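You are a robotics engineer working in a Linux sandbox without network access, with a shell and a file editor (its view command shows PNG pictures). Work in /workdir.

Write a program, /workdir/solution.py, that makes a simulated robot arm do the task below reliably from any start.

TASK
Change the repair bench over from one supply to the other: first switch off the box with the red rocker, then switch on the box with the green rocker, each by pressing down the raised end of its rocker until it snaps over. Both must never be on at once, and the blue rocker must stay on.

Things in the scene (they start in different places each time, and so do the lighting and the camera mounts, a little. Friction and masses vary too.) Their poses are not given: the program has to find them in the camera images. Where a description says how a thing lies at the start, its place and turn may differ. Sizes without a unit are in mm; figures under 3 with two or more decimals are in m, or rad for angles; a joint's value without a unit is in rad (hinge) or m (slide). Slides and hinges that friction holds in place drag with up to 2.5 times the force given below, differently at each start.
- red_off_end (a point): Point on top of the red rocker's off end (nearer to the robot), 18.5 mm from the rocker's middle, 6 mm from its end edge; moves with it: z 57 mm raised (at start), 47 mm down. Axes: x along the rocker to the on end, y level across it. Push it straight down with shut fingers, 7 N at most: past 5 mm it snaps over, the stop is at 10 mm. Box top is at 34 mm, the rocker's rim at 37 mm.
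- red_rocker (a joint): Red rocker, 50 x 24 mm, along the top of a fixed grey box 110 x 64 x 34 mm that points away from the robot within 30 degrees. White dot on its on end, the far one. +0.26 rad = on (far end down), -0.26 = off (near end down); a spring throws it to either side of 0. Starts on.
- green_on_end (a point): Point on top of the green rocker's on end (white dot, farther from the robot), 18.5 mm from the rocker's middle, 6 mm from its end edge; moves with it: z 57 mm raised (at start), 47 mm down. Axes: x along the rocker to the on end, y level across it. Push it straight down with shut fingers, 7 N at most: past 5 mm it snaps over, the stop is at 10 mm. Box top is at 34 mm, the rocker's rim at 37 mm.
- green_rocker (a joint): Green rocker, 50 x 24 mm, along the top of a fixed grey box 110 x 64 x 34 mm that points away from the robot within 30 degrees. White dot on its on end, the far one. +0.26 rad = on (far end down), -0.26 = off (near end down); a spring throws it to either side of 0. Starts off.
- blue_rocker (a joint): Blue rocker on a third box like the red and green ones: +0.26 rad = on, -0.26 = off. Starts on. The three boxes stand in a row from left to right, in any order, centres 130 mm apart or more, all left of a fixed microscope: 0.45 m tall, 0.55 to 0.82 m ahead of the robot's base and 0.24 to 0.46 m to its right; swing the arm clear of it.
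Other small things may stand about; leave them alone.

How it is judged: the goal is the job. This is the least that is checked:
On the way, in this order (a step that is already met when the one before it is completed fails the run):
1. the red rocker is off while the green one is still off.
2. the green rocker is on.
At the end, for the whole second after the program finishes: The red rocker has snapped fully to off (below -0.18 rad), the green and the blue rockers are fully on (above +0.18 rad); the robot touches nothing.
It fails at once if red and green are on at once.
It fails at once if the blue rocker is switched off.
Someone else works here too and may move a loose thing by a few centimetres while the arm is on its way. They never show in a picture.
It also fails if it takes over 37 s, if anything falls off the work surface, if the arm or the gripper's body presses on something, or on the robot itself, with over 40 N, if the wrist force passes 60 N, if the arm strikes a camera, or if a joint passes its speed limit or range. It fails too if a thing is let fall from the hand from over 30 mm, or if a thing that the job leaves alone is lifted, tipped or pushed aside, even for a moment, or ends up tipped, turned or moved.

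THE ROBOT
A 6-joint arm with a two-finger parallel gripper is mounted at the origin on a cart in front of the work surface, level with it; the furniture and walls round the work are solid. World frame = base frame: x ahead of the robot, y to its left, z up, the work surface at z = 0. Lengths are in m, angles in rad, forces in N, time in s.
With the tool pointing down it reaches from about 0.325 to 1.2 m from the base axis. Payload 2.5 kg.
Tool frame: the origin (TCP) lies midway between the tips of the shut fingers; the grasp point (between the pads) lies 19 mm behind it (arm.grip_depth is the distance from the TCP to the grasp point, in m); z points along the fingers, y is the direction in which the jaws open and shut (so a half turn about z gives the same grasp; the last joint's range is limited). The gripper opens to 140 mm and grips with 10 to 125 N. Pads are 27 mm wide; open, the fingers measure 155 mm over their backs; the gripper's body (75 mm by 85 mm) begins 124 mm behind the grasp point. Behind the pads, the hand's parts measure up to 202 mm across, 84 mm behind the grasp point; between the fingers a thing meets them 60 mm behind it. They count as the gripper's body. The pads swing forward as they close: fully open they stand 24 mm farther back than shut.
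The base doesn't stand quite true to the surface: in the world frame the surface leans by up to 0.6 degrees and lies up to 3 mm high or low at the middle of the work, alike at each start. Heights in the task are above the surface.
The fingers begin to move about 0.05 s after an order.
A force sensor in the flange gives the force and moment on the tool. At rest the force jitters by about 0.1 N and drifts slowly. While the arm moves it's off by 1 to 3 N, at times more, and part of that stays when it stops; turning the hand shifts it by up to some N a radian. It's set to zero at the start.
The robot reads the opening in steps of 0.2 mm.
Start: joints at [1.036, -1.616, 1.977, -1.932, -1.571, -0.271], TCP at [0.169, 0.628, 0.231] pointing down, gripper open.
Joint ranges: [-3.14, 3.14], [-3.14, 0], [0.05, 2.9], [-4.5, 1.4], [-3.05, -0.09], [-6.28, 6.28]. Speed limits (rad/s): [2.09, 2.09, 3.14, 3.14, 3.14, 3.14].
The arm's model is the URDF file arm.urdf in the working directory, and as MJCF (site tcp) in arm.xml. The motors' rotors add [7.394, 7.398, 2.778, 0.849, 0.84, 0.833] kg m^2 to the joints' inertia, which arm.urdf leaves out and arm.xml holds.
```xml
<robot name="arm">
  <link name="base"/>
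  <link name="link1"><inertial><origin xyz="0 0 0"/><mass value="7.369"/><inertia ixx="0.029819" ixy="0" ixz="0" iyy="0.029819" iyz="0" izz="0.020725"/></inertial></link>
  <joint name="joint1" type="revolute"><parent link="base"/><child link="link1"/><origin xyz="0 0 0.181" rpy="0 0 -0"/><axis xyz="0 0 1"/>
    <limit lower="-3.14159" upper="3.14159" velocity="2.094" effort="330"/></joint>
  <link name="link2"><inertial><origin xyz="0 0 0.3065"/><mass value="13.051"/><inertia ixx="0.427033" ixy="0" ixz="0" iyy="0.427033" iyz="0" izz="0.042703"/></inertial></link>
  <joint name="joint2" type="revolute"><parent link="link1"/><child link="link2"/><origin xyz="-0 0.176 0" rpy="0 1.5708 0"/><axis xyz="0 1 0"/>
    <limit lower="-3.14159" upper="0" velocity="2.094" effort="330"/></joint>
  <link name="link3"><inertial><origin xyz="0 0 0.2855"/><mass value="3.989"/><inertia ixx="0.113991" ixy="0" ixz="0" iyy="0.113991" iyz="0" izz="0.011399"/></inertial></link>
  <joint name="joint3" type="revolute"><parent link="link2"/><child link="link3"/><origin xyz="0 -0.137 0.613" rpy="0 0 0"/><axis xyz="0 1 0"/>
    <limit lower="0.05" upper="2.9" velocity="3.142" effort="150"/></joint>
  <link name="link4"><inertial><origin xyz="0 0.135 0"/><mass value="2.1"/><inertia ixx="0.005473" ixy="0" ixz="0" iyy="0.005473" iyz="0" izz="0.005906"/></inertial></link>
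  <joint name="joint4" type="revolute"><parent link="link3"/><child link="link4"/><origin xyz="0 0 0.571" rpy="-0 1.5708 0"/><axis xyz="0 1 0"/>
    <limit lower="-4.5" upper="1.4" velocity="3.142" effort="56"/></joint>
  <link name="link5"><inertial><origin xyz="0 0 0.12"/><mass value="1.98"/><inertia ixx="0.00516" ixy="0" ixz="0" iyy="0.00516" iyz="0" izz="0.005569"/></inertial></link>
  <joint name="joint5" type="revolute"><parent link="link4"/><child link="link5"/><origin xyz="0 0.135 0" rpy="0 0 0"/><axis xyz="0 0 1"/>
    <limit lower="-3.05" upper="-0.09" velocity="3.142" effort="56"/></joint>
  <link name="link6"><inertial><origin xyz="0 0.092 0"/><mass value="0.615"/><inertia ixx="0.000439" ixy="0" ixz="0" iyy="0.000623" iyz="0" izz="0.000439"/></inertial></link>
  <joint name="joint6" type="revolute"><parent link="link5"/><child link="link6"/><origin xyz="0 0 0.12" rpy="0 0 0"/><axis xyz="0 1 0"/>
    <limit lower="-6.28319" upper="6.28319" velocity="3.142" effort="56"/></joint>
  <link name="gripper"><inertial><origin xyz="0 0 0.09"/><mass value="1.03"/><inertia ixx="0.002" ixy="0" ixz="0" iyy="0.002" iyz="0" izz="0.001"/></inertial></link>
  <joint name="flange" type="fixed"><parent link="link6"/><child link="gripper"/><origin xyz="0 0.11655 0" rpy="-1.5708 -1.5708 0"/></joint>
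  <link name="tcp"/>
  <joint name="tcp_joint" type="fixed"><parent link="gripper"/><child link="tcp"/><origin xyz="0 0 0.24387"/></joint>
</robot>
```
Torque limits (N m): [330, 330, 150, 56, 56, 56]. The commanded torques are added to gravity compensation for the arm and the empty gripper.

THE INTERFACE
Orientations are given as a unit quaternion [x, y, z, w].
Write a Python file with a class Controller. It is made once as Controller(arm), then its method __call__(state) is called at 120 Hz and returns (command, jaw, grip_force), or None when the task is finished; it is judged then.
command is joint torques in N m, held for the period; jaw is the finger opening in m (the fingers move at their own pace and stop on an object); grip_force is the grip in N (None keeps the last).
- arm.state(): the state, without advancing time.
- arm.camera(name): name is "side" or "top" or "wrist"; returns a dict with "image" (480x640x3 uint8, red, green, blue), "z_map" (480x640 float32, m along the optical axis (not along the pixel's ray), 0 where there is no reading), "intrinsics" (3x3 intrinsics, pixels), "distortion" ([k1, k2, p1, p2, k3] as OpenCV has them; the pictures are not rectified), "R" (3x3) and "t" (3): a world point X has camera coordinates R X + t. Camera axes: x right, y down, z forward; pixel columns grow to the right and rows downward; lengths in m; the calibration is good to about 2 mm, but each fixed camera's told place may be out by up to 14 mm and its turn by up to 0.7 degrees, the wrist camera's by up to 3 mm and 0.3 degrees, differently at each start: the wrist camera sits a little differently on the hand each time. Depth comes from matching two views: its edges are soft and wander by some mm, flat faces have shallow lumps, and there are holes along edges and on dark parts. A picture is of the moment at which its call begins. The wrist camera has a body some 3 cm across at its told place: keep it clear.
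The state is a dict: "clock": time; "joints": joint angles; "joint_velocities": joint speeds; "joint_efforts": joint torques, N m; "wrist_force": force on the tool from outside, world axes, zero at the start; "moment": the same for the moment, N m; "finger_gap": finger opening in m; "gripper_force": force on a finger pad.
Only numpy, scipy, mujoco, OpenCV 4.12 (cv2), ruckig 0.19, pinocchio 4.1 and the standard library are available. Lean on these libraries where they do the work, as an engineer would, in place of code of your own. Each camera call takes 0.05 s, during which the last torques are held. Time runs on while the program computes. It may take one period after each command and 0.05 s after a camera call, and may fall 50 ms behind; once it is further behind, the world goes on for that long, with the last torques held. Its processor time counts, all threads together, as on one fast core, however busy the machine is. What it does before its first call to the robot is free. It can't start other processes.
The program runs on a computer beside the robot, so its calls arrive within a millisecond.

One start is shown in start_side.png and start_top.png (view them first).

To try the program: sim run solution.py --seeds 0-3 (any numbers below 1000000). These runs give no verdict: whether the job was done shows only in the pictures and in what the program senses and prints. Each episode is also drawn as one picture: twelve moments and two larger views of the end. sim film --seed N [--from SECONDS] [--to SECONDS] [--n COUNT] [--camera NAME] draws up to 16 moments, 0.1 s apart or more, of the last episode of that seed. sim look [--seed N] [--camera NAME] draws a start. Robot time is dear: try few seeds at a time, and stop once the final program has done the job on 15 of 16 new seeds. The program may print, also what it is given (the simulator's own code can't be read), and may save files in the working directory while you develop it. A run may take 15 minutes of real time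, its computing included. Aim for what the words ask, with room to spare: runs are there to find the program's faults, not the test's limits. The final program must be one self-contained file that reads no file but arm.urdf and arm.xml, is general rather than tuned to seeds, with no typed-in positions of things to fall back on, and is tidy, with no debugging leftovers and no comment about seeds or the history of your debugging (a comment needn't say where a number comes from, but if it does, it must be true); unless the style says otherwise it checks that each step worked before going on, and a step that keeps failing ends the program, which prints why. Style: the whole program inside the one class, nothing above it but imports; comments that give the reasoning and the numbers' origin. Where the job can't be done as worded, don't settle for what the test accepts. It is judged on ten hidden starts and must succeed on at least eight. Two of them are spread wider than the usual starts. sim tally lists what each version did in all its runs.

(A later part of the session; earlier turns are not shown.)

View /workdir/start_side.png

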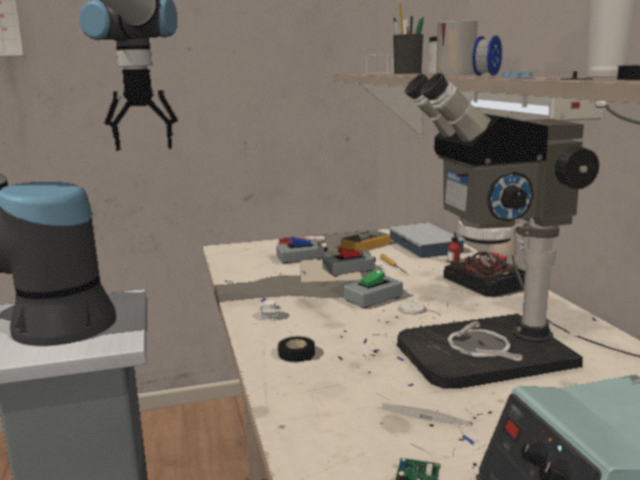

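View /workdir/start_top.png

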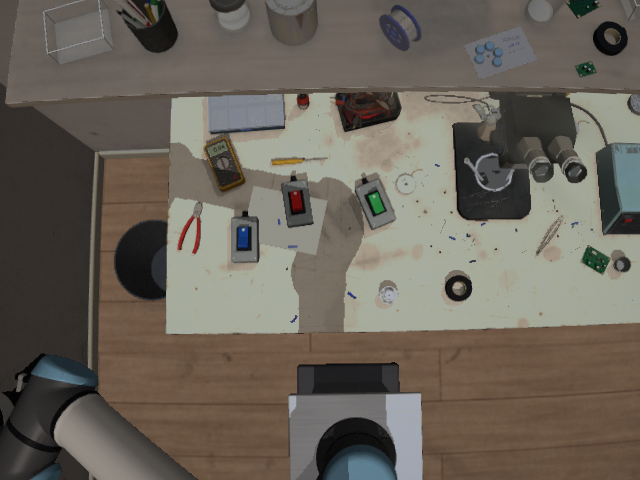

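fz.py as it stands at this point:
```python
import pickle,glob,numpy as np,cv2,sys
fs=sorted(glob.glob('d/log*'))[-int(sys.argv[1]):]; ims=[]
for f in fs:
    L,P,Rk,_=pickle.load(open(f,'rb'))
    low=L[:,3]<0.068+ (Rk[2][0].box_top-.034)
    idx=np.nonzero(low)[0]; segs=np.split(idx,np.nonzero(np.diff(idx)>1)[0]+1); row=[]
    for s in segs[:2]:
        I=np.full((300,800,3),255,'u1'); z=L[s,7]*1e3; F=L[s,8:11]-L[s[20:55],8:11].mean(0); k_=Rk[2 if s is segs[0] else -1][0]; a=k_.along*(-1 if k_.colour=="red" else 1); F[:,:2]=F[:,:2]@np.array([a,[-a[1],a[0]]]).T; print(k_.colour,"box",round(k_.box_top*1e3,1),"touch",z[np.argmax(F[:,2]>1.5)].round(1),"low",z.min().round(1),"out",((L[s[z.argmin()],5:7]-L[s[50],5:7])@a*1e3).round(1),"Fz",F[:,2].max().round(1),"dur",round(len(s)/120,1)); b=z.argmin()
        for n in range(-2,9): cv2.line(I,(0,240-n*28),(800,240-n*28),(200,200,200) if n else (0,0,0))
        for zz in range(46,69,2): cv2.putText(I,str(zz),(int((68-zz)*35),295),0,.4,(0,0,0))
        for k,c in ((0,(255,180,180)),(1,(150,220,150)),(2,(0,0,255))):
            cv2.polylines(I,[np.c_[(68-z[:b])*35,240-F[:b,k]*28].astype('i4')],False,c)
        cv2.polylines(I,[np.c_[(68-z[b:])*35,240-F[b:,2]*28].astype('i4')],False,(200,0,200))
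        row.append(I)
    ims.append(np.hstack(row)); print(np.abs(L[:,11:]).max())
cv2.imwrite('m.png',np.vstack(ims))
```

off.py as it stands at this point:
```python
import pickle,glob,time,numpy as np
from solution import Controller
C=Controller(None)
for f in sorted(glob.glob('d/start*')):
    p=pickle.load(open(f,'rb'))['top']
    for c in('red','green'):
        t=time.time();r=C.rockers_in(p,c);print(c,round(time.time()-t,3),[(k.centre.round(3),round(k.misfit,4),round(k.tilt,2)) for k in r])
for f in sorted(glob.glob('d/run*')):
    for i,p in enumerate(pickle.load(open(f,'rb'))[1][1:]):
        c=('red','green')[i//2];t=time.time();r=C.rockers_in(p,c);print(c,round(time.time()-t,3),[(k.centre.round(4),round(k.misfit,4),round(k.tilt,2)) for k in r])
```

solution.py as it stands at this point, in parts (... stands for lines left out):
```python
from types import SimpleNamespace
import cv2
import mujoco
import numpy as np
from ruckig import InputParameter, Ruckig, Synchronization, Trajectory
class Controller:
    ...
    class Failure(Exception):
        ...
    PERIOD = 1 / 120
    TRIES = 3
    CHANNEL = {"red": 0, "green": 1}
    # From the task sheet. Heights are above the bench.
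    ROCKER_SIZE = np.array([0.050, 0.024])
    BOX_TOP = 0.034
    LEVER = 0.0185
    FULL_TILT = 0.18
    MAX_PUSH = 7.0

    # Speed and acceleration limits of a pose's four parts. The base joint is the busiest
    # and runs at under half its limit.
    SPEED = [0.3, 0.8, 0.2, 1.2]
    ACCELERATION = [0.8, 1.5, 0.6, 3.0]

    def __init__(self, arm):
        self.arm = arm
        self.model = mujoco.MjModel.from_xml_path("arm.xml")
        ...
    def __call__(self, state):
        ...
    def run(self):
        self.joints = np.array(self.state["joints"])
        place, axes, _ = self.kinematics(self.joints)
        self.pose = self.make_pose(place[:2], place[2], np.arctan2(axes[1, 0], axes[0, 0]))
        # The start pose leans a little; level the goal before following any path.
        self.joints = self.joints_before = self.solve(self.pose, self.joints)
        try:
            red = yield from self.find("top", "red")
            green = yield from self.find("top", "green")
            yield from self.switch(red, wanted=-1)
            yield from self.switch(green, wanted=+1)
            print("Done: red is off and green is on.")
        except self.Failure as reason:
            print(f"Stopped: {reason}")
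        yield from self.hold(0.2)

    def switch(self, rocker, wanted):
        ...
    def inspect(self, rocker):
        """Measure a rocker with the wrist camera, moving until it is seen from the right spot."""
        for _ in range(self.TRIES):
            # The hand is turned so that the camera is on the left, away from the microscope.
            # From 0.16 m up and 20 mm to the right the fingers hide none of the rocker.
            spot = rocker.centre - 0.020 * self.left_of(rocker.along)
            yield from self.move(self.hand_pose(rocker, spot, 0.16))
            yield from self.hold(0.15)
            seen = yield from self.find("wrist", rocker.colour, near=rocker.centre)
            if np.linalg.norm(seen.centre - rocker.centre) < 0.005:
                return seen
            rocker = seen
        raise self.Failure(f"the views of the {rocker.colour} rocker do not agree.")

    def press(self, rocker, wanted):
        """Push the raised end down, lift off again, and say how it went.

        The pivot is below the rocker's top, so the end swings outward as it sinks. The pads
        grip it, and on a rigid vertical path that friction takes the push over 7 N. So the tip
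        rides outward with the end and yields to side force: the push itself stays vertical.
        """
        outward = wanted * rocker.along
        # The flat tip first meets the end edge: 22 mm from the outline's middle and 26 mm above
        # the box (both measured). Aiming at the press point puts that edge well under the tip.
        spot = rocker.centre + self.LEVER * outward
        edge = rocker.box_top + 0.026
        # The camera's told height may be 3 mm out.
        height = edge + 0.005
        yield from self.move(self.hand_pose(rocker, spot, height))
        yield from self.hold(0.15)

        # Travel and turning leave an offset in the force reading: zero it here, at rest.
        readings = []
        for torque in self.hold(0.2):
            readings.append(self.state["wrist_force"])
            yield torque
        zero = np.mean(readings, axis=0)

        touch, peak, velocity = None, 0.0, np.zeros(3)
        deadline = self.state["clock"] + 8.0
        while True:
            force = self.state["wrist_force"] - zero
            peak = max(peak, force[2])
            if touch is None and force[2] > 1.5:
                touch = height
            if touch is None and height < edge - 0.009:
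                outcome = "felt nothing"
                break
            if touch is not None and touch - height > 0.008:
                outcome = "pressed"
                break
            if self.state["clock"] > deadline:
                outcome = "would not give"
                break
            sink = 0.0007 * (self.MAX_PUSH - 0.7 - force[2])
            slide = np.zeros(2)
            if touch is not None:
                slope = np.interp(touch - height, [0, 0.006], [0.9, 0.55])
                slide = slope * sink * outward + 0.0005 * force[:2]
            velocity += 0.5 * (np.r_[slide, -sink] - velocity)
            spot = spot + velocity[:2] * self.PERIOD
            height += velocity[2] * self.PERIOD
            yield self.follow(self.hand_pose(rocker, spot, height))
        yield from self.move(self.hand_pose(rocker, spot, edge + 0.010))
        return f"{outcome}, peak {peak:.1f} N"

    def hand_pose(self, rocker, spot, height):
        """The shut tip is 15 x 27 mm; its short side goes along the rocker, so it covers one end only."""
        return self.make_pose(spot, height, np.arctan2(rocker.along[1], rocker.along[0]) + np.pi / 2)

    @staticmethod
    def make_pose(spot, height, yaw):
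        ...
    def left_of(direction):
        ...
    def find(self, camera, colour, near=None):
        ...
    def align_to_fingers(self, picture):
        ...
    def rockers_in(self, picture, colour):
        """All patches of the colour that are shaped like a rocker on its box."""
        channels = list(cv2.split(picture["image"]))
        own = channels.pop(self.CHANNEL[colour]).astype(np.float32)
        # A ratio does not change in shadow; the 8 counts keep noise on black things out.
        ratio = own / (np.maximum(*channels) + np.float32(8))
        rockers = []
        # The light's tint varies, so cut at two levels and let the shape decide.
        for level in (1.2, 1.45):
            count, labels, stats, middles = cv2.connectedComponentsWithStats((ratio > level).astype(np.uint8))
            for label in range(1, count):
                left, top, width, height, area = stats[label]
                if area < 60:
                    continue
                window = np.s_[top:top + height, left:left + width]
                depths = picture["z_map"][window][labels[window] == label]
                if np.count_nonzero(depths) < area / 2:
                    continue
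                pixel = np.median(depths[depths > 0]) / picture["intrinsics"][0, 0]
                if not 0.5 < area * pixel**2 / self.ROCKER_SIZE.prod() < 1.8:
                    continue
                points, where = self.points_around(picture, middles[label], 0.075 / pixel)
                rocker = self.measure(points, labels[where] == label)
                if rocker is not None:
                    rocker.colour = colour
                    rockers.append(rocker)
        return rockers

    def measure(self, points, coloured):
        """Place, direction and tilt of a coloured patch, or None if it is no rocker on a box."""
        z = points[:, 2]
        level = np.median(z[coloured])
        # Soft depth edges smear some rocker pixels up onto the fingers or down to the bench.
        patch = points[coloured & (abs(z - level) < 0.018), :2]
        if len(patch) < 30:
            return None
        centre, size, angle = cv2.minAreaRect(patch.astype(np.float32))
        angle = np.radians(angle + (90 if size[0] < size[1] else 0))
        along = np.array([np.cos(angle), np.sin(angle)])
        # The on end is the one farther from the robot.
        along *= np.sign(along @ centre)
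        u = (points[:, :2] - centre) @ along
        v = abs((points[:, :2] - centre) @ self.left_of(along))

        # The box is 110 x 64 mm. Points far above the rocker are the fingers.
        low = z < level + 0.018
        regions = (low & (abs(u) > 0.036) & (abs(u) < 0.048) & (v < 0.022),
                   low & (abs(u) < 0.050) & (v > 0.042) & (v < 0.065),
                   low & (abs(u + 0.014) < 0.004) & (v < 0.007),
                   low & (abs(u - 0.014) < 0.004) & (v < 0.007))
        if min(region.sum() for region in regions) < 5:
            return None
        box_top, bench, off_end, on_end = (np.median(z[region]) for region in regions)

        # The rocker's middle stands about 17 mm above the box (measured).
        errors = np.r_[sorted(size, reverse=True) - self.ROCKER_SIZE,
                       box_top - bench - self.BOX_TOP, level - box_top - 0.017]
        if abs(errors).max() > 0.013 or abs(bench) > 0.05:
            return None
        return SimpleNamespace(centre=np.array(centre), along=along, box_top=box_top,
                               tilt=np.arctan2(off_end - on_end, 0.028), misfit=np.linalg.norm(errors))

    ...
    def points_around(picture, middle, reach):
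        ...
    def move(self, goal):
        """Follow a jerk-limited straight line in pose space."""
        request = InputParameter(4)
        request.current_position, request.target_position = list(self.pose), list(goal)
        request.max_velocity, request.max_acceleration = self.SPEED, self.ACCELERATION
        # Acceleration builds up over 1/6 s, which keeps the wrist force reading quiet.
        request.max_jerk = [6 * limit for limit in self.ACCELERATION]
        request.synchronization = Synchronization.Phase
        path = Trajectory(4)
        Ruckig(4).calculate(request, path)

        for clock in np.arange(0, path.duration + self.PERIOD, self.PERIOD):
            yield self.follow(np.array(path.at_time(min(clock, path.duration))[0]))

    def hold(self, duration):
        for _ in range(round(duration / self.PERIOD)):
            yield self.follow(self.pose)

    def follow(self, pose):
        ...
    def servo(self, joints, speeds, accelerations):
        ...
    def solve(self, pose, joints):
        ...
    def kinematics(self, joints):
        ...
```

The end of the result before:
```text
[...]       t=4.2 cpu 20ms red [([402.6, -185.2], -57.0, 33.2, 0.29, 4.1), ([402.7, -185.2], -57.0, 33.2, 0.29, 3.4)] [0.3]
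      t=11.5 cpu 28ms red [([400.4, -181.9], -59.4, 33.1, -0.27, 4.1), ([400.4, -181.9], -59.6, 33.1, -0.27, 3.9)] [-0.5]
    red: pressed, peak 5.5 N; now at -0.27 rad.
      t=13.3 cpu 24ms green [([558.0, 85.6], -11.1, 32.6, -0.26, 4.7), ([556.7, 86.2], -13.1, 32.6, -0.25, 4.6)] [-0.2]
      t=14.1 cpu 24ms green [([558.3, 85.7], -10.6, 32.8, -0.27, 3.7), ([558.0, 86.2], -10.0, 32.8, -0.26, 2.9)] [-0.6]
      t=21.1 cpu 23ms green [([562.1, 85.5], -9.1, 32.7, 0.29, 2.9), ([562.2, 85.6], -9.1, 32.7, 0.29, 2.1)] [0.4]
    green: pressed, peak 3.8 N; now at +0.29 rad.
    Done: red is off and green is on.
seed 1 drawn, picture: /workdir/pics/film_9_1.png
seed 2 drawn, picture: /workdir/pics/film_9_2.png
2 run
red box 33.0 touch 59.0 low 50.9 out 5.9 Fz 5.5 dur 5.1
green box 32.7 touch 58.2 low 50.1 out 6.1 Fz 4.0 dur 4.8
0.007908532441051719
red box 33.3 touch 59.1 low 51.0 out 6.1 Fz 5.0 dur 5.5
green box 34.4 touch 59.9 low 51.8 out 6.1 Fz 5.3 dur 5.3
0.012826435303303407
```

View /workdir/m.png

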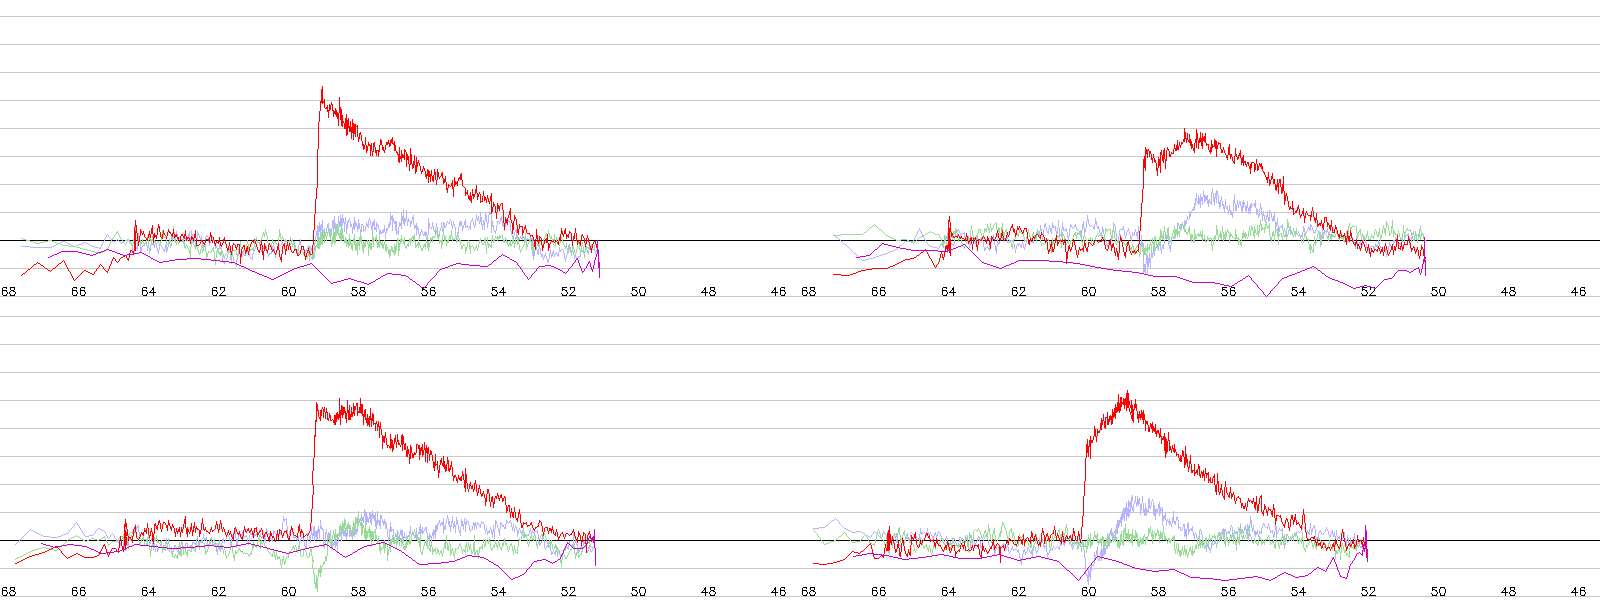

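```bash
cd /workdir; python3 - <<'E'
s=open('solution.py').read()
a=s.index("        outward = wanted"); b=s.index("    def hand_pose")
s=s[:a]+'''        if self.state["finger_gap"] > 0.002:
            raise self.Failure("the fingers have not shut.")
        outward = wanted * rocker.along
        # The flat tip first meets the end edge, about 22 mm from the outline's middle and 26 mm
        # above the box (both measured). Aiming at the press point puts that edge under the tip.
        spot = rocker.centre + self.LEVER * outward
        edge = rocker.box_top + 0.026
        # The camera's told height may be 3 mm out, so start 5 mm above the edge.
        height = edge + 0.005
        yield from self.move(self.hand_pose(rocker, spot, height))
        yield from self.hold(0.15)
        zero = yield from self.force_at_rest()

        touch, peak, velocity = None, 0.0, np.zeros(3)
        outcome = "would not give"
        # A stroke takes about 4 s; allow twice that.
        for _ in range(round(8.0 / self.PERIOD)):
            force = self.state["wrist_force"] - zero
            peak = max(peak, np.linalg.norm(force))
            # At this pace the reading wanders by up to 1 N, and the rocker resists with over 3 N.
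            if touch is None and force[2] > 2.0:
                touch = height
            if touch is None and height < edge - 0.009:
                outcome = "felt nothing"
                break
            # Followed at its edge, the rocker lets go after 6 mm (measured); its stop is at 10 mm.
            if touch is not None and touch - height > 0.008:
                outcome = "pressed"
                break

            # The sinking slows as the push grows and ends 1 N short of the limit. Against the
            # contact's measured 25 N/mm both gains respond more slowly than the servo does.
            sink = 0.0007 * (self.MAX_PUSH - 1.0 - force[2])
            slide = np.zeros(2)
            if touch is not None:
                # Outward travel per unit of sinking, from first touch to level (tuned for
                # least side force). If a stiff rocker stalls the sinking, the floor of 1 mm/s
                # keeps the slide going until it helps with 2 N.
                slope = np.interp(touch - height, [0, 0.006], [1.0, 0.65])
                slide = slope * max(sink, 0.001) * outward + 0.0005 * force[:2]
            # Light smoothing keeps the sensor's jitter out of the torques.
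            velocity += 0.5 * (np.r_[slide, -sink] - velocity)
            spot = spot + velocity[:2] * self.PERIOD
            height += velocity[2] * self.PERIOD
            yield self.follow(self.hand_pose(rocker, spot, height))

        # Straight up first: the other end is raised now.
        yield from self.move(self.hand_pose(rocker, spot, edge + 0.010))
        return f"{outcome}, peak {peak:.1f} N"

    def force_at_rest(self):
        """Travel and turning leave an offset in the force reading; this averages it."""
        readings = []
        for torque in self.hold(0.2):
            readings.append(self.state["wrist_force"].copy())
            yield torque
        return np.mean(readings, axis=0)

'''+s[b:]
s=s.replace('''            if np.linalg.norm(seen.centre - rocker.centre) < 0.005:''','''            # Snapping over shifts the outline by some 4 mm (measured), which needs no new view.
            if np.linalg.norm(seen.centre - rocker.centre) < 0.007:''')
s=s.replace('''min(clock, path.duration))[0]))
''','''min(clock, path.duration))[0]))
            # In free air the joints track within a few mrad and the force reads a few N.
            if (abs(self.joints_before - self.state["joints"]).max() > 0.03
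                    or np.linalg.norm(self.state["wrist_force"]) > 25):
                raise self.Failure("the arm met something on its way.")
''')
s=s.replace("The start pose leans a little; level the goal before following any path.","The tool leans a little at the start; paths begin from its upright pose.")
s=s.replace("    # Speed and acceleration limits of a pose's four parts. The base joint is the busiest\n    # and runs at under half its limit.","    # Limits for a pose's four parts, chosen to keep the joints near half their speed limits.")
open('solution.py','w').write(s)
E
cat solution.py wrap.txt > dbg.py; sim run dbg.py --seeds 3-8 | cut -c1-150; python3 fz.py 6
```

View /workdir/m.png

```text
seed 3: ran (23.8 s)
  peaks (forces smoothed over 0.04 s; joint_speed as a share of its limit): {'wrist_N': 4.96, 'joint_speed': 0.44}
  printed:
      t=0.0 cpu 12ms red [([428.9, 72.6], -11.9, 39.0, 0.2, 5.0), ([428.9, 72.7], -11.8, 38.9, 0.19, 4.3)] []
      t=0.1 cpu 8ms green [([618.7, 138.5], -14.4, 34.9, -0.07, 6.9), ([619.2, 138.5], -13.8, 34.9, -0.08, 6.5)] []
      t=2.6 cpu 26ms red [([426.9, 83.8], -10.9, 37.1, 0.28, 3.7), ([427.0, 83.7], -10.4, 37.1, 0.28, 3.5)] [-0.7]
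      t=3.4 cpu 20ms red [([427.6, 83.0], -9.8, 37.0, 0.27, 5.3), ([427.6, 83.1], -9.8, 37.0, 0.27, 5.0)] [-1.9]
      t=11.5 cpu 24ms red [([423.6, 84.3], -11.0, 37.1, -0.29, 4.1), ([423.6, 84.4], -11.0, 37.0, -0.29, 3.9)] [-0.3]
    red: pressed, peak 5.0 N; now at -0.29 rad.
      t=13.0 cpu 12ms green [([616.5, 149.0], -15.6, 35.8, -0.26, 3.5)] [-0.9]
      t=13.7 cpu 16ms green [([616.4, 149.7], -15.3, 35.8, -0.28, 3.0)] [-0.4]
      t=22.1 cpu 12ms green [([619.9, 148.5], -11.2, 35.8, 0.28, 3.7)] [0.]
    green: pressed, peak 4.8 N; now at +0.28 rad.
    Done: red is off and green is on.
seed 4: ran (23.07 s)
  peaks (forces smoothed over 0.04 s; joint_speed as a share of its limit): {'wrist_N': 5.15, 'joint_speed': 0.42}
  printed:
      t=0.0 cpu 20ms red [([477.8, 35.1], 5.0, 24.7, 0.22, 6.2), ([478.1, 35.2], 5.9, 24.6, 0.24, 5.7)] []
      t=0.1 cpu 8ms green [([399.0, 138.2], -9.5, 27.2, -0.24, 4.7), ([398.8, 137.8], -8.1, 27.3, -0.24, 4.9)] []
      t=2.8 cpu 32ms red [([487.2, 30.4], 5.5, 33.3, 0.29, 3.2), ([487.4, 30.7], 5.7, 33.3, 0.28, 2.5)] [0.2]
      t=3.5 cpu 20ms red [([487.0, 30.0], 6.3, 33.3, 0.3, 4.1), ([487.0, 30.6], 6.3, 33.3, 0.3, 2.7)] [0.1]
      t=11.4 cpu 28ms red [([483.7, 29.1], 5.5, 33.3, -0.26, 5.2), ([483.4, 29.4], 5.4, 33.3, -0.26, 4.3)] [-0.2]
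    red: pressed, peak 5.3 N; now at -0.26 rad.
      t=12.8 cpu 16ms green [([407.1, 132.2], -8.7, 34.1, -0.28, 3.7), ([406.1, 133.1], -9.1, 34.1, -0.25, 4.9)] [-0.4]
      t=13.5 cpu 16ms green [([407.2, 133.0], -9.8, 34.1, -0.26, 3.2), ([406.0, 133.3], -8.3, 34.1, -0.25, 4.0)] [-0.3]
      t=21.4 cpu 20ms green [([411.3, 133.0], -9.1, 34.1, 0.3, 2.0), ([412.7, 132.7], -7.9, 34.1, 0.28, 5.3)] [0.3]
    green: pressed, peak 5.4 N; now at +0.30 rad.
    Done: red is off and green is on.
seed 5: ran (22.27 s)
  peaks (forces smoothed over 0.04 s; joint_speed as a share of its limit): {'wrist_N': 5.05, 'joint_speed': 0.42}
  printed:
      t=0.0 cpu 20ms red [([533.0, 247.7], -0.4, 21.2, 0.25, 4.9), ([532.6, 247.4], 0.7, 21.3, 0.26, 4.5)] []
      t=0.1 cpu 12ms green [([470.2, -111.6], -19.3, 19.8, -0.24, 3.6), ([469.2, -111.5], -19.3, 19.7, -0.29, 3.7)] []
      t=2.3 cpu 41ms red [([530.0, 248.2], 3.2, 33.3, 0.29, 4.7), ([530.2, 249.1], 5.7, 33.3, 0.29, 4.4)] [0.4]
      t=10.7 cpu 36ms red [([525.8, 248.6], 1.7, 33.3, -0.26, 4.3), ([525.7, 248.8], 0.8, 33.3, -0.25, 3.9)] [0.9]
    red: pressed, peak 5.6 N; now at -0.25 rad.
      t=12.6 cpu 20ms green [([471.3, -108.6], -19.5, 32.9, -0.26, 3.4), ([471.3, -108.6], -20.1, 32.9, -0.26, 2.8)] [0.3]
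      t=20.6 cpu 19ms green [([474.9, -110.0], -16.3, 32.9, 0.28, 3.2), ([475.2, -109.9], -17.5, 32.9, 0.28, 2.6)] [-1.1]
    green: pressed, peak 5.1 N; now at +0.28 rad.
    Done: red is off and green is on.
seed 6: ran (22.39 s)
  peaks (forces smoothed over 0.04 s; joint_speed as a share of its limit): {'wrist_N': 4.87, 'joint_speed': 0.44}
  printed:
      t=0.0 cpu 12ms red [([417.3, 175.9], 2.7, 36.4, 0.08, 4.5), ([417.3, 176.9], 1.9, 36.2, 0.06, 4.8)] []
      t=0.1 cpu 7ms green [([590.2, -16.2], 16.4, 38.2, -0.1, 3.5), ([591.3, -16.1], 15.6, 38.6, -0.09, 5.2)] []
      t=2.4 cpu 28ms red [([417.3, 179.8], 5.2, 36.8, 0.31, 4.0), ([417.4, 179.8], 5.2, 36.8, 0.31, 3.9)] [-0.2]
      t=11.2 cpu 20ms red [([413.6, 179.3], 3.7, 36.8, -0.25, 4.8), ([413.6, 179.1], 4.6, 36.8, -0.25, 4.6)] [0.8]
    red: pressed, peak 5.3 N; now at -0.25 rad.
      t=12.7 cpu 20ms green [([591.6, -12.2], 17.8, 34.9, -0.26, 3.7), ([591.5, -12.2], 17.1, 34.9, -0.25, 2.0)] [-0.5]
      t=20.7 cpu 20ms green [([594.6, -11.4], 18.8, 34.8, 0.3, 3.7), ([596.5, -10.1], 18.1, 34.7, 0.26, 4.3)] [0.2]
    green: pressed, peak 4.2 N; now at +0.30 rad.
    Done: red is off and green is on.
seed 7: ran (21.69 s)
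  peaks (forces smoothed over 0.04 s; joint_speed as a share of its limit): {'wrist_N': 4.92, 'joint_speed': 0.5}
  printed:
      t=0.0 cpu 16ms red [([507.5, 283.2], -33.3, 36.4, 0.26, 6.4), ([507.7, 283.7], -30.8, 36.3, 0.26, 6.2)] []
      t=0.1 cpu 8ms green [([511.6, 163.7], 4.5, 31.2, -0.23, 5.9), ([511.6, 163.8], 5.6, 31.0, -0.23, 6.7)] []
      t=2.2 cpu 47ms red [([502.3, 281.1], -31.8, 35.2, 0.3, 5.5), ([502.2, 281.0], -32.8, 35.2, 0.31, 5.2)] [-1.]
      t=10.7 cpu 64ms red [([499.3, 283.6], -33.0, 35.2, -0.27, 5.0), ([499.8, 284.0], -34.6, 35.3, -0.27, 4.6)] [-0.4]
    red: pressed, peak 5.2 N; now at -0.27 rad.
      t=12.1 cpu 17ms green [([507.0, 161.4], 4.3, 34.8, -0.27, 5.3)] [-0.8]
      t=20.0 cpu 12ms green [([510.7, 162.3], 6.3, 34.8, 0.3, 3.6)] [-0.9]
    green: pressed, peak 5.0 N; now at +0.30 rad.
    Done: red is off and green is on.
seed 8: ran (23.82 s)
  peaks (forces smoothed over 0.04 s; joint_speed as a share of its limit): {'wrist_N': 4.89, 'joint_speed': 0.41}
  printed:
      t=0.0 cpu 12ms red [([469.4, -122.2], 7.4, 33.5, 0.34, 7.3), ([469.2, -121.8], 6.1, 33.4, 0.33, 6.6)] []
      t=0.1 cpu 8ms green [([454.0, 314.9], -8.4, 36.0, 0.02, 6.9), ([453.8, 314.3], -8.2, 36.1, 0.04, 5.8)] []
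      t=3.2 cpu 26ms red [([468.9, -115.0], 7.8, 35.6, 0.3, 3.3), ([469.0, -114.8], 8.1, 35.6, 0.3, 2.8)] [-1.5]
      t=11.6 cpu 24ms red [([464.5, -115.7], 7.2, 35.5, -0.26, 4.0), ([464.4, -115.4], 6.6, 35.5, -0.26, 3.5)] [0.8]
    red: pressed, peak 5.0 N; now at -0.26 rad.
      t=13.7 cpu 20ms green [([451.4, 318.1], -11.4, 36.8, -0.27, 3.3), ([451.1, 317.8], -11.1, 36.8, -0.27, 2.5)] [-1.4]
      t=22.2 cpu 20ms green [([454.3, 317.7], -10.6, 36.8, 0.3, 2.5), ([454.6, 317.5], -10.8, 36.8, 0.3, 1.8)] [-0.8]
    green: pressed, peak 4.7 N; now at +0.30 rad.
    Done: red is off and green is on.
seed 3 drawn, picture: /workdir/pics/film_15_3.png
seed 4 drawn, picture: /workdir/pics/film_15_4.png
seed 5 drawn, picture: /workdir/pics/film_15_5.png
seed 6 drawn, picture: /workdir/pics/film_15_6.png
seed 7 drawn, picture: /workdir/pics/film_15_7.png
seed 8 drawn, picture: /workdir/pics/film_15_8.png
6 run
red box 36.8 touch 59.9 low 51.7 out 6.4 Fz 5.2 dur 6.6
green box 34.8 touch 57.8 low 49.7 out 6.3 Fz 4.1 dur 5.9
0.009889773720924921
red box 33.3 touch 59.2 low 51.1 out 6.2 Fz 5.7 dur 6.2
green box 32.9 touch 58.3 low 50.2 out 6.2 Fz 5.2 dur 5.8
0.009073010824805827
red box 33.3 touch 58.9 low 50.8 out 6.4 Fz 5.3 dur 5.7
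green box 34.1 touch 59.4 low 51.3 out 6.2 Fz 5.3 dur 5.6
0.009209512069483061
red box 37.1 touch 59.5 low 51.4 out 6.3 Fz 5.0 dur 5.8
green box 35.8 touch 58.0 low 49.9 out 6.3 Fz 4.8 dur 6.3
0.008003359827301493
red box 35.2 touch 59.5 low 51.3 out 6.3 Fz 5.1 dur 6.3
green box 34.8 touch 58.8 low 50.7 out 6.2 Fz 5.0 dur 5.7
0.013451595953478668
red box 35.6 touch 58.7 low 50.6 out 6.4 Fz 5.1 dur 6.2
green box 36.8 touch 59.7 low 51.6 out 6.1 Fz 4.7 dur 6.2
0.009228855877545517
```

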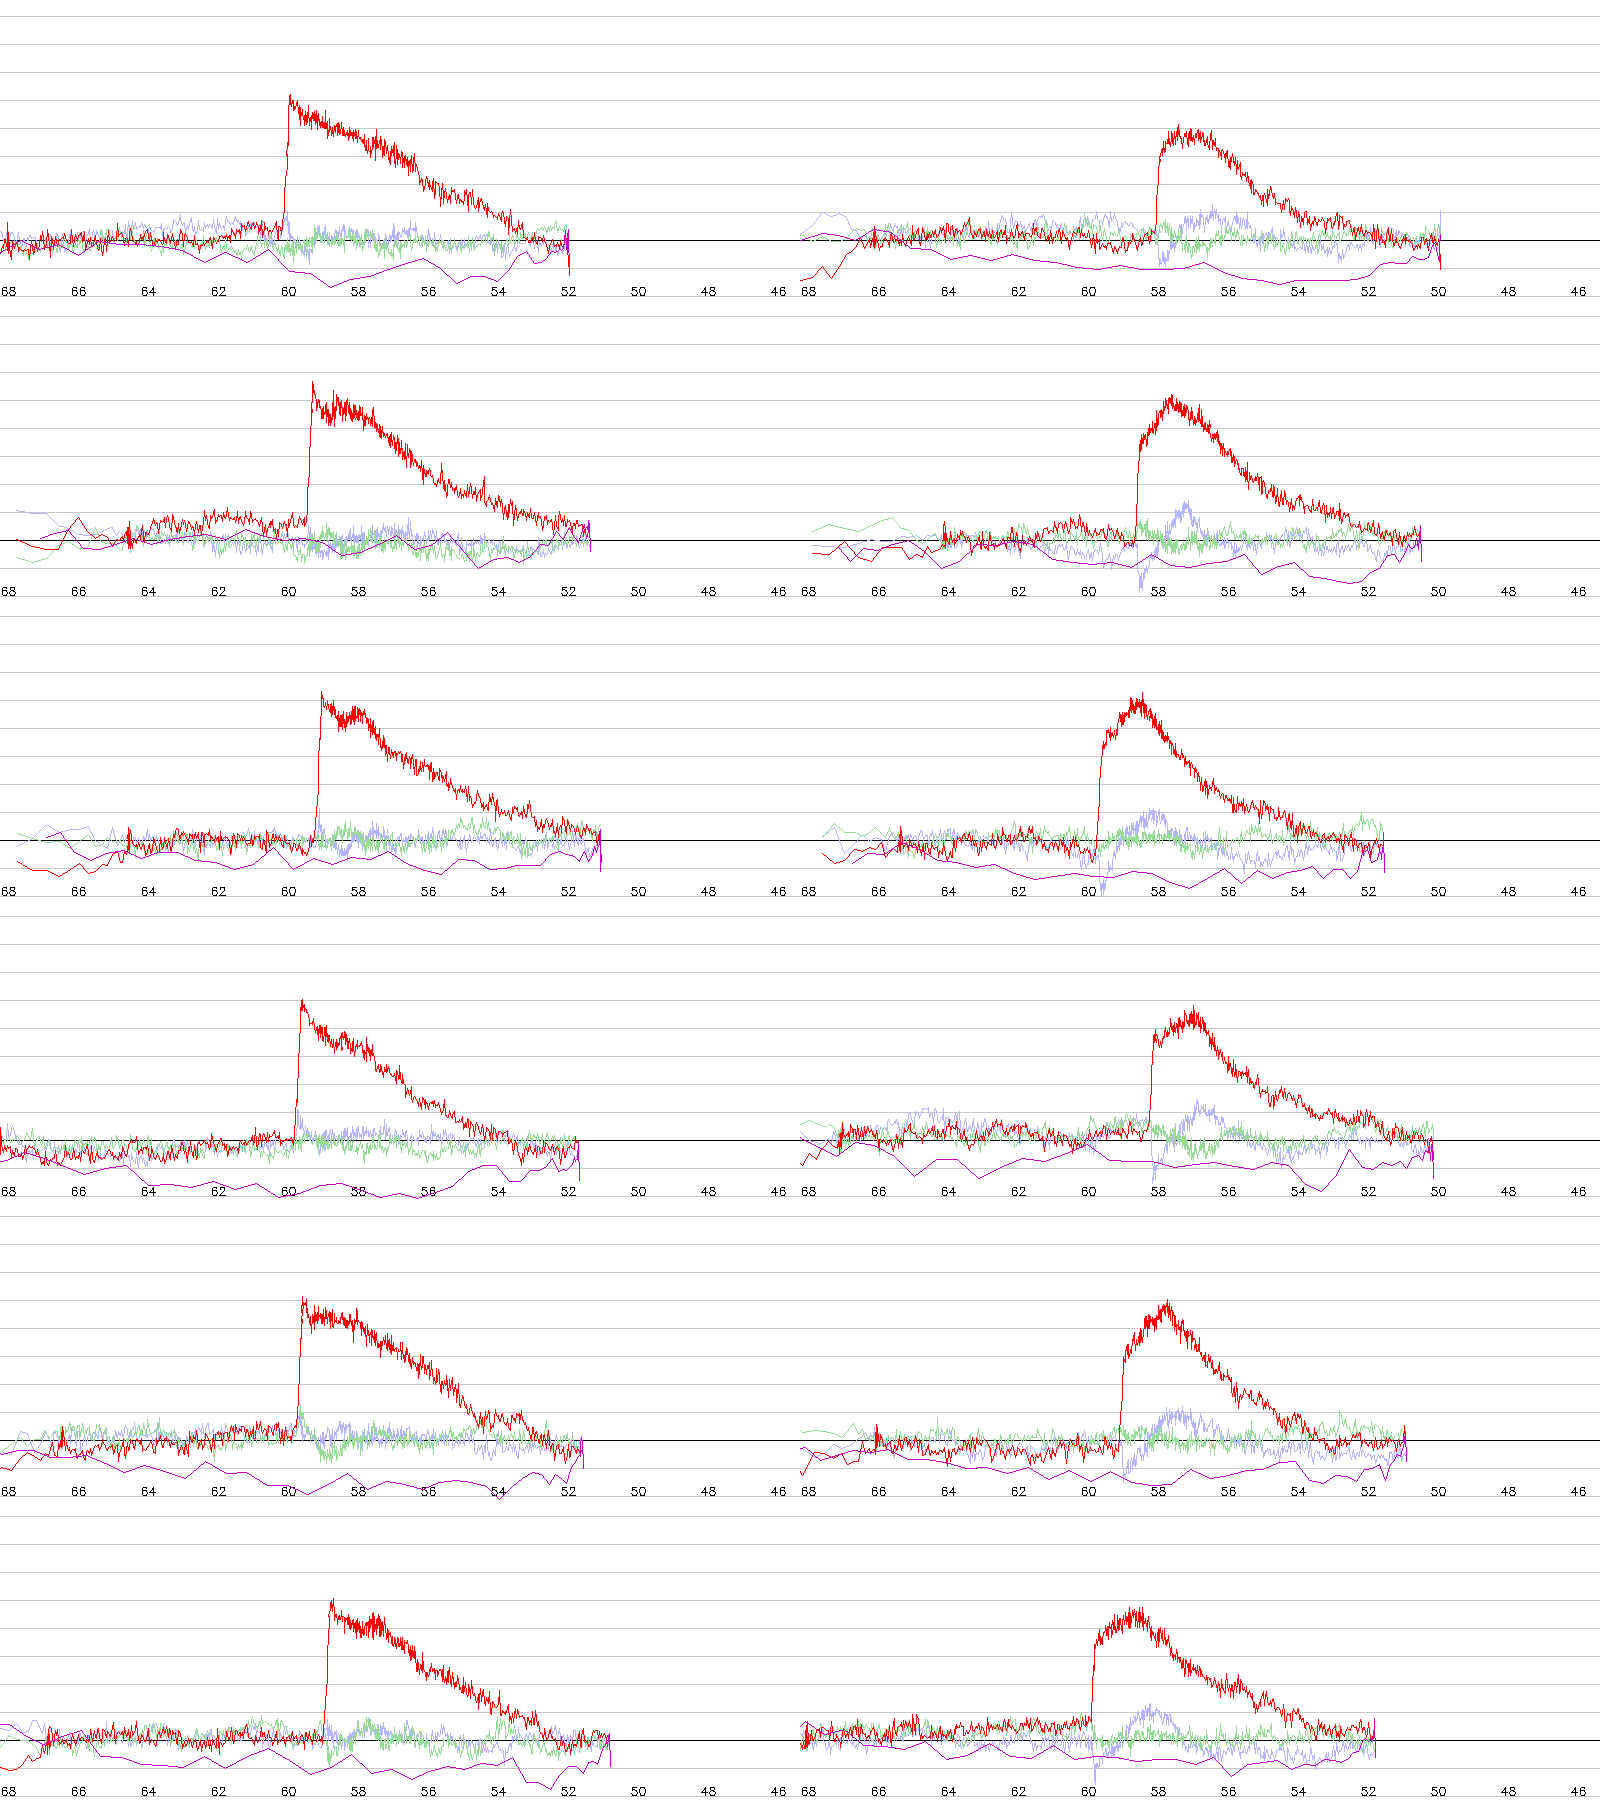

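```bash
cd /workdir; python3 - <<'E'
s=open('solution.py').read()
s=s.replace("self.measure(points, labels[where] == label)","self.measure(points, labels[where] == label, ratio[where])")
s=s.replace("def measure(self, points, coloured):","def measure(self, points, coloured, ratio):")
s=s.replace('''        # The on end is the one farther from the robot.
        along *= np.sign(along @ centre)
''','''        # Taken pointing ahead, whichever end is on: this sets the hand's turn.
        along *= np.copysign(1, along[0])
''')
s=s.replace('''(abs(u + 0.014) < 0.004) & (v < 0.007),''','''(abs(u + 0.015) < 0.005) & (v < 0.005),''').replace('''(abs(u - 0.014) < 0.004) & (v < 0.007))''','''(abs(u - 0.015) < 0.005) & (v < 0.005))''')
s=s.replace("box_top, bench, off_end, on_end = (np.median(z[region]) for region in regions)","""box_top, bench, near_end, far_end = (np.median(z[region]) for region in regions)
        # The white dot marks the on end: it is the end with the palest pixels.
        near_hue, far_hue = (np.percentile(ratio[region], 10) for region in regions[2:])
        on_side = 1 if far_hue < near_hue else -1""")
s=s.replace('''        return SimpleNamespace(centre=np.array(centre), along=along, box_top=box_top,
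                               tilt=np.arctan2(off_end - on_end, 0.028), misfit=np.linalg.norm(errors))''','''        return SimpleNamespace(centre=np.array(centre), along=along, to_on_end=on_side * along,
                               tilt=on_side * np.arctan2(near_end - far_end, 0.030),
                               box_top=box_top, misfit=np.linalg.norm(errors))''')
s=s.replace("outward = wanted * rocker.along","outward = wanted * rocker.to_on_end")
s=s.replace("middle and 26 mm","middle and 24 mm").replace("rocker.box_top + 0.026","rocker.box_top + 0.024").replace("so start 5 mm above","so start 6 mm above").replace("height = edge + 0.005","height = edge + 0.006").replace("edge + 0.010))","edge + 0.012))")
s=s.replace("# A stroke takes about 4 s; allow twice that.","# The way down takes about 5 s.")
s=s.replace("near_hue","near_colour").replace("far_hue","far_colour")
open('solution.py','w').write(s)
E
cat > off.py <<'E'
import pickle,glob,numpy as np,collections
from solution import Controller
C=Controller(None); rng=np.random.default_rng(0); st=collections.Counter(); T=[]
for f in sorted(glob.glob('d/log*')):
    L,P,Rk,_=pickle.load(open(f,'rb'))
    for i,((p,c),r0) in enumerate(zip(P,Rk)):
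        cam='top' if i<2 else 'wrist'
        for name,g,o in [('plain',(1,1,1),0),('dark',(.45,)*3,0),('bright',(1.6,)*3,0),('wash',(.9,)*3,25),('warm',(1.15,1,.8),0),('cold',(.85,1,1.2),0),('green',(.9,1.12,.9),0)]:
            q={**p,'image':np.clip(p['image']*np.array(g)+o+rng.normal(0,2,p['image'].shape)*(name!='plain'),0,255).astype('u1')}
            r=C.rockers_in(q,c)
            if not r: st[cam,name,c,'miss']+=1; continue
            k=min(r,key=lambda k:k.misfit); d=np.linalg.norm(k.centre-r0[0].centre)
            st['n']+=1
            if max(np.linalg.norm(x.centre-r0[0].centre) for x in r)>.02: st[cam,name,c,'false']+=1
            if d>.004: st[cam,name,c,'off']+=1
            if cam=='wrist':
                if k.to_on_end[0]<0: st[name,c,'dot']+=1
                T.append(abs(k.tilt))
print(st,min(T),max(T))
E
python3 off.py
rm -f pics/look_*; for s in $(seq 100 129); do sim look --seed $s --camera top; done | awk '{print $2}' > l.txt; python3 -c "
import cv2,numpy as np
im=[cv2.imread(f.strip())[90:340,150:530] for f in open('l.txt')]
cv2.imwrite('m.png',np.vstack([np.hstack(im[i:i+5]) for i in range(0,30,5)]))"
```

View /workdir/m.png

```text
Counter({'n': 476, ('wrist', 'dark', 'green', 'miss'): 5, ('wrist', 'cold', 'green', 'miss'): 5, ('wrist', 'wash', 'green', 'miss'): 2, ('wrist', 'warm', 'green', 'miss'): 2, ('top', 'cold', 'red', 'false'): 1, ('top', 'green', 'green', 'false'): 1}) 0.24709487095214097 0.299710037804924
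```

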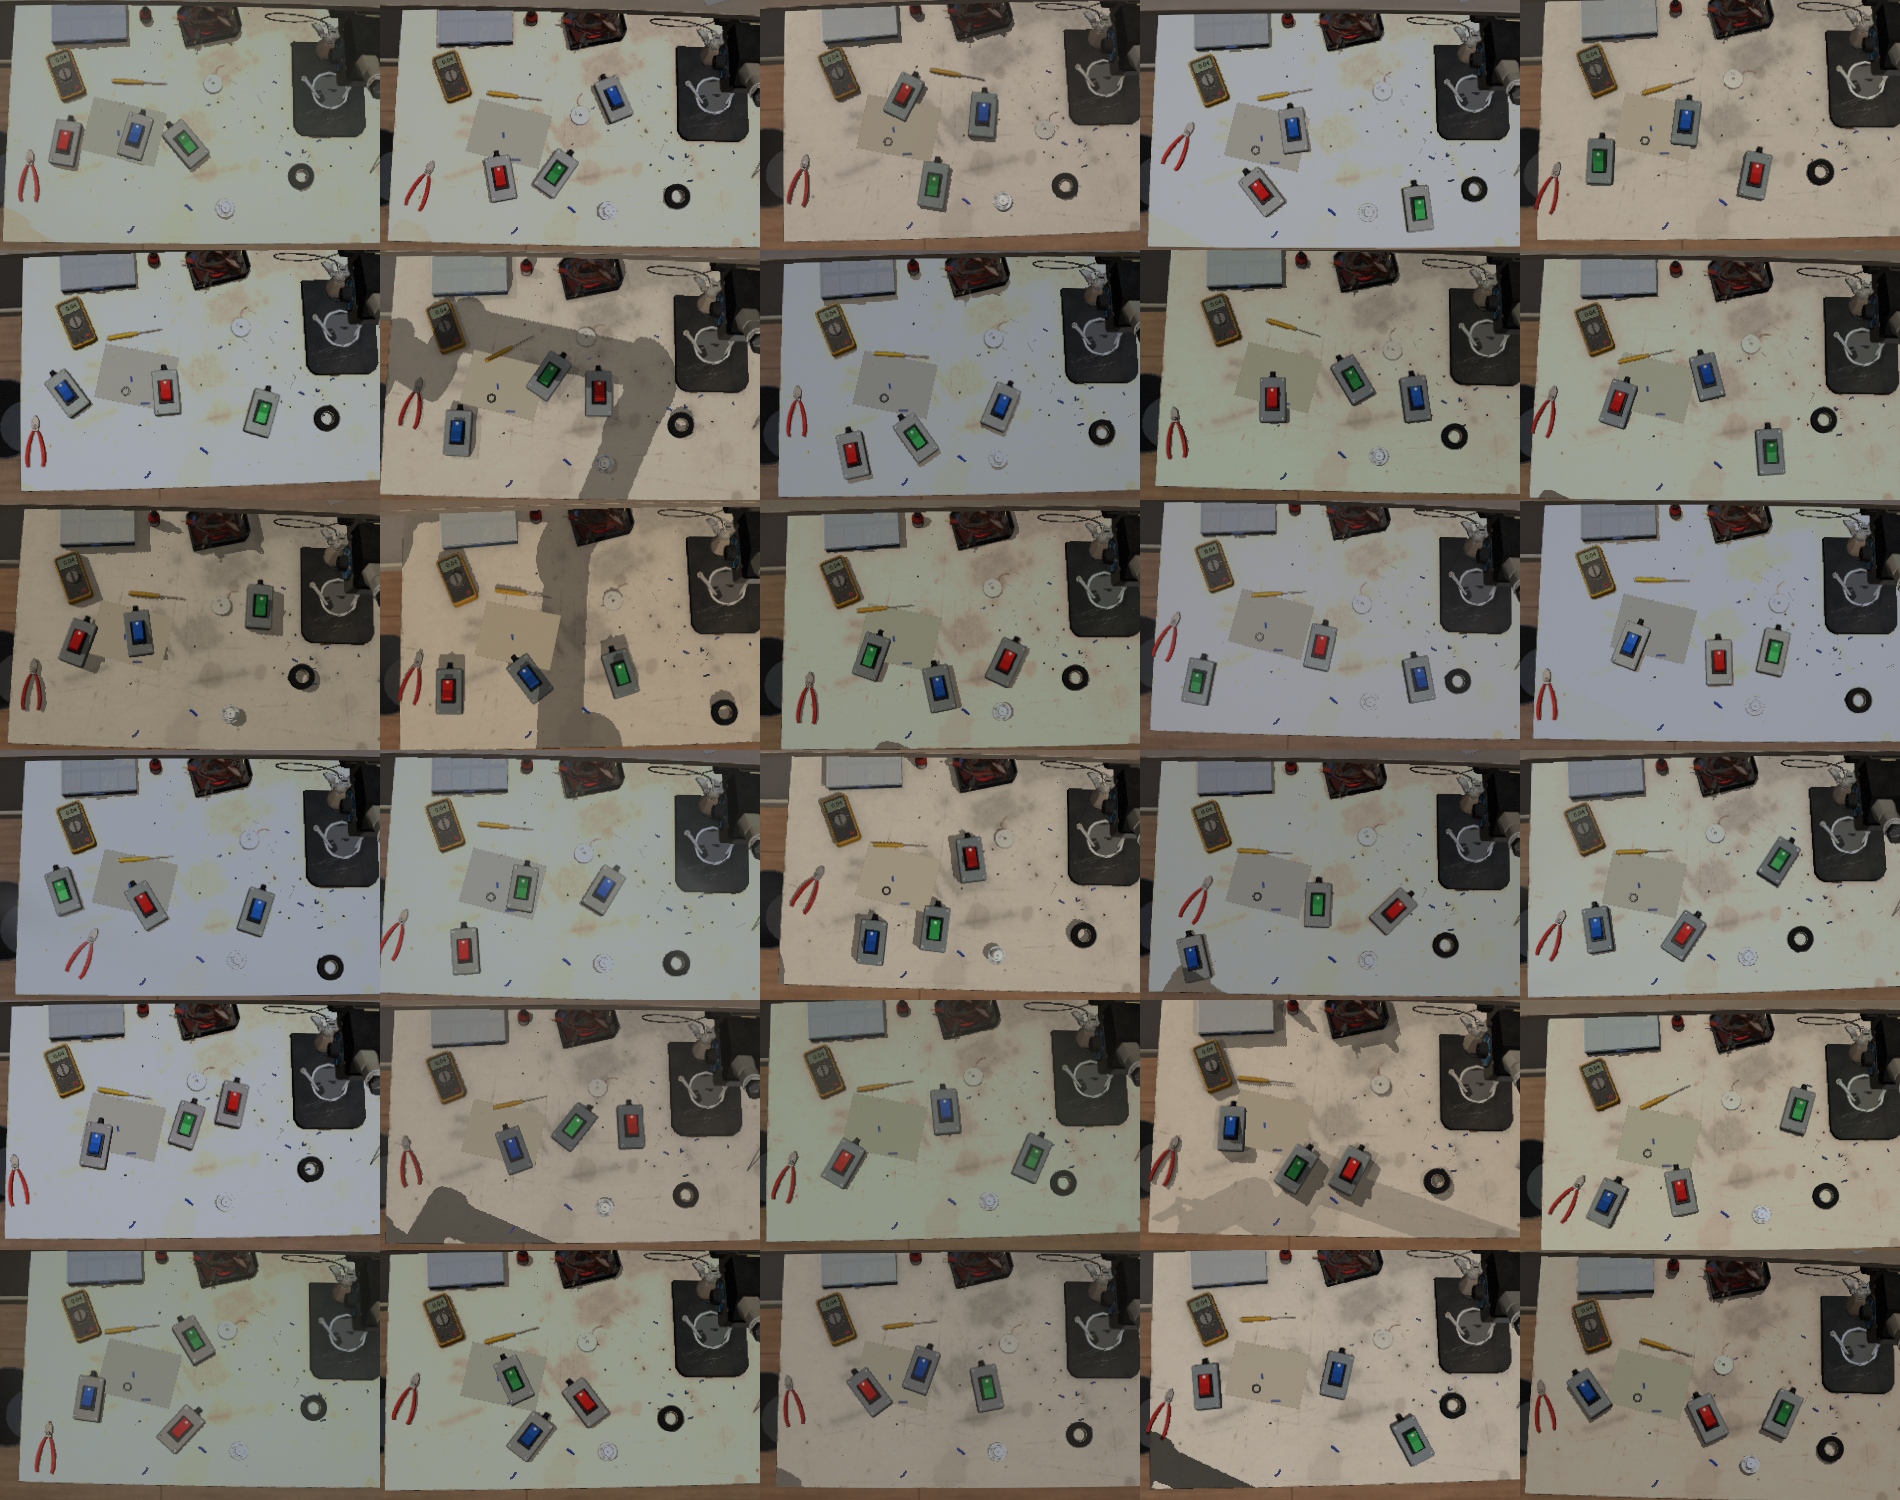

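```bash
cd /workdir; python3 - <<'E'
s=open('solution.py').read()
a=s.index("        channels = list("); b=s.index("                window = np.s_")
s=s[:a]+'''        channels = list(cv2.split(cv2.GaussianBlur(picture["image"].astype(np.float32), (3, 3), 0)))
        own = channels.pop(self.CHANNEL[colour])
        # A ratio changes little in shadow; the 4 counts keep the noise on black things out.
        ratio = own / ((channels[0] + channels[1]) / 2 + 4)
        rockers = []
        # Tint and haze vary, so cut at several levels and let the shape decide.
        for level in (1.12, 1.3, 1.6):
            _, labels, stats, middles = cv2.connectedComponentsWithStats((ratio > level).astype(np.uint8))
            # A rocker covers about 200 pixels from the top camera and 2500 from the wrist.
            areas = stats[:, cv2.CC_STAT_AREA]
            for label in np.flatnonzero((areas > 80) & (areas < 6000)):
                left, top, width, height, area = stats[label]
'''+s[b:]
s=s.replace('''                if not 0.5 < area''','''                # A cheap test of the patch's true area comes before the full measurement.
                if not 0.5 < area''')
open('solution.py','w').write(s)
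s=open('off.py').read()
s=s.replace("r=C.rockers_in(q,c)","t=time.process_time();r=C.rockers_in(q,c);TT.append(time.process_time()-t)").replace("import pickle","import time,pickle").replace("T=[]","T=[];TT=[]").replace("if max(np.linalg.norm(x.centre-r0[0].centre) for x in r)>.02: st[cam,name,c,'false']+=1","\n            for x in r:\n                if np.linalg.norm(x.centre-r0[0].centre)>.02: print('false',cam,name,c,x.centre,x.misfit,k.misfit)").replace("('warm'","('haze',(.7,.7,.72),45),('warm'")+"print(np.percentile(TT,[50,95,100]))\n"
open('off.py','w').write(s)
E
python3 off.py
```

```text
false top dark red [ 0.8255536  -0.03599434] 0.016889548257305518 0.006516926753709418
false top cold red [ 0.82450265 -0.02736394] 0.020817952358111055 0.006064507941639642
false top cold red [ 0.8255536  -0.03599434] 0.016642934227947034 0.005980370713609354
false top dark red [ 0.82271719 -0.04325309] 0.020020336545750587 0.006163560642999454
false top green red [ 0.82282966 -0.04328094] 0.019375874699588916 0.0061551292470433784
false top cold red [ 0.8361851  -0.05508912] 0.018475818982170496 0.006140419962726174
Counter({'n': 560}) 0.23969086578070795 0.2998110865358361
[0.03794487 0.07127696 0.13969785]
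```

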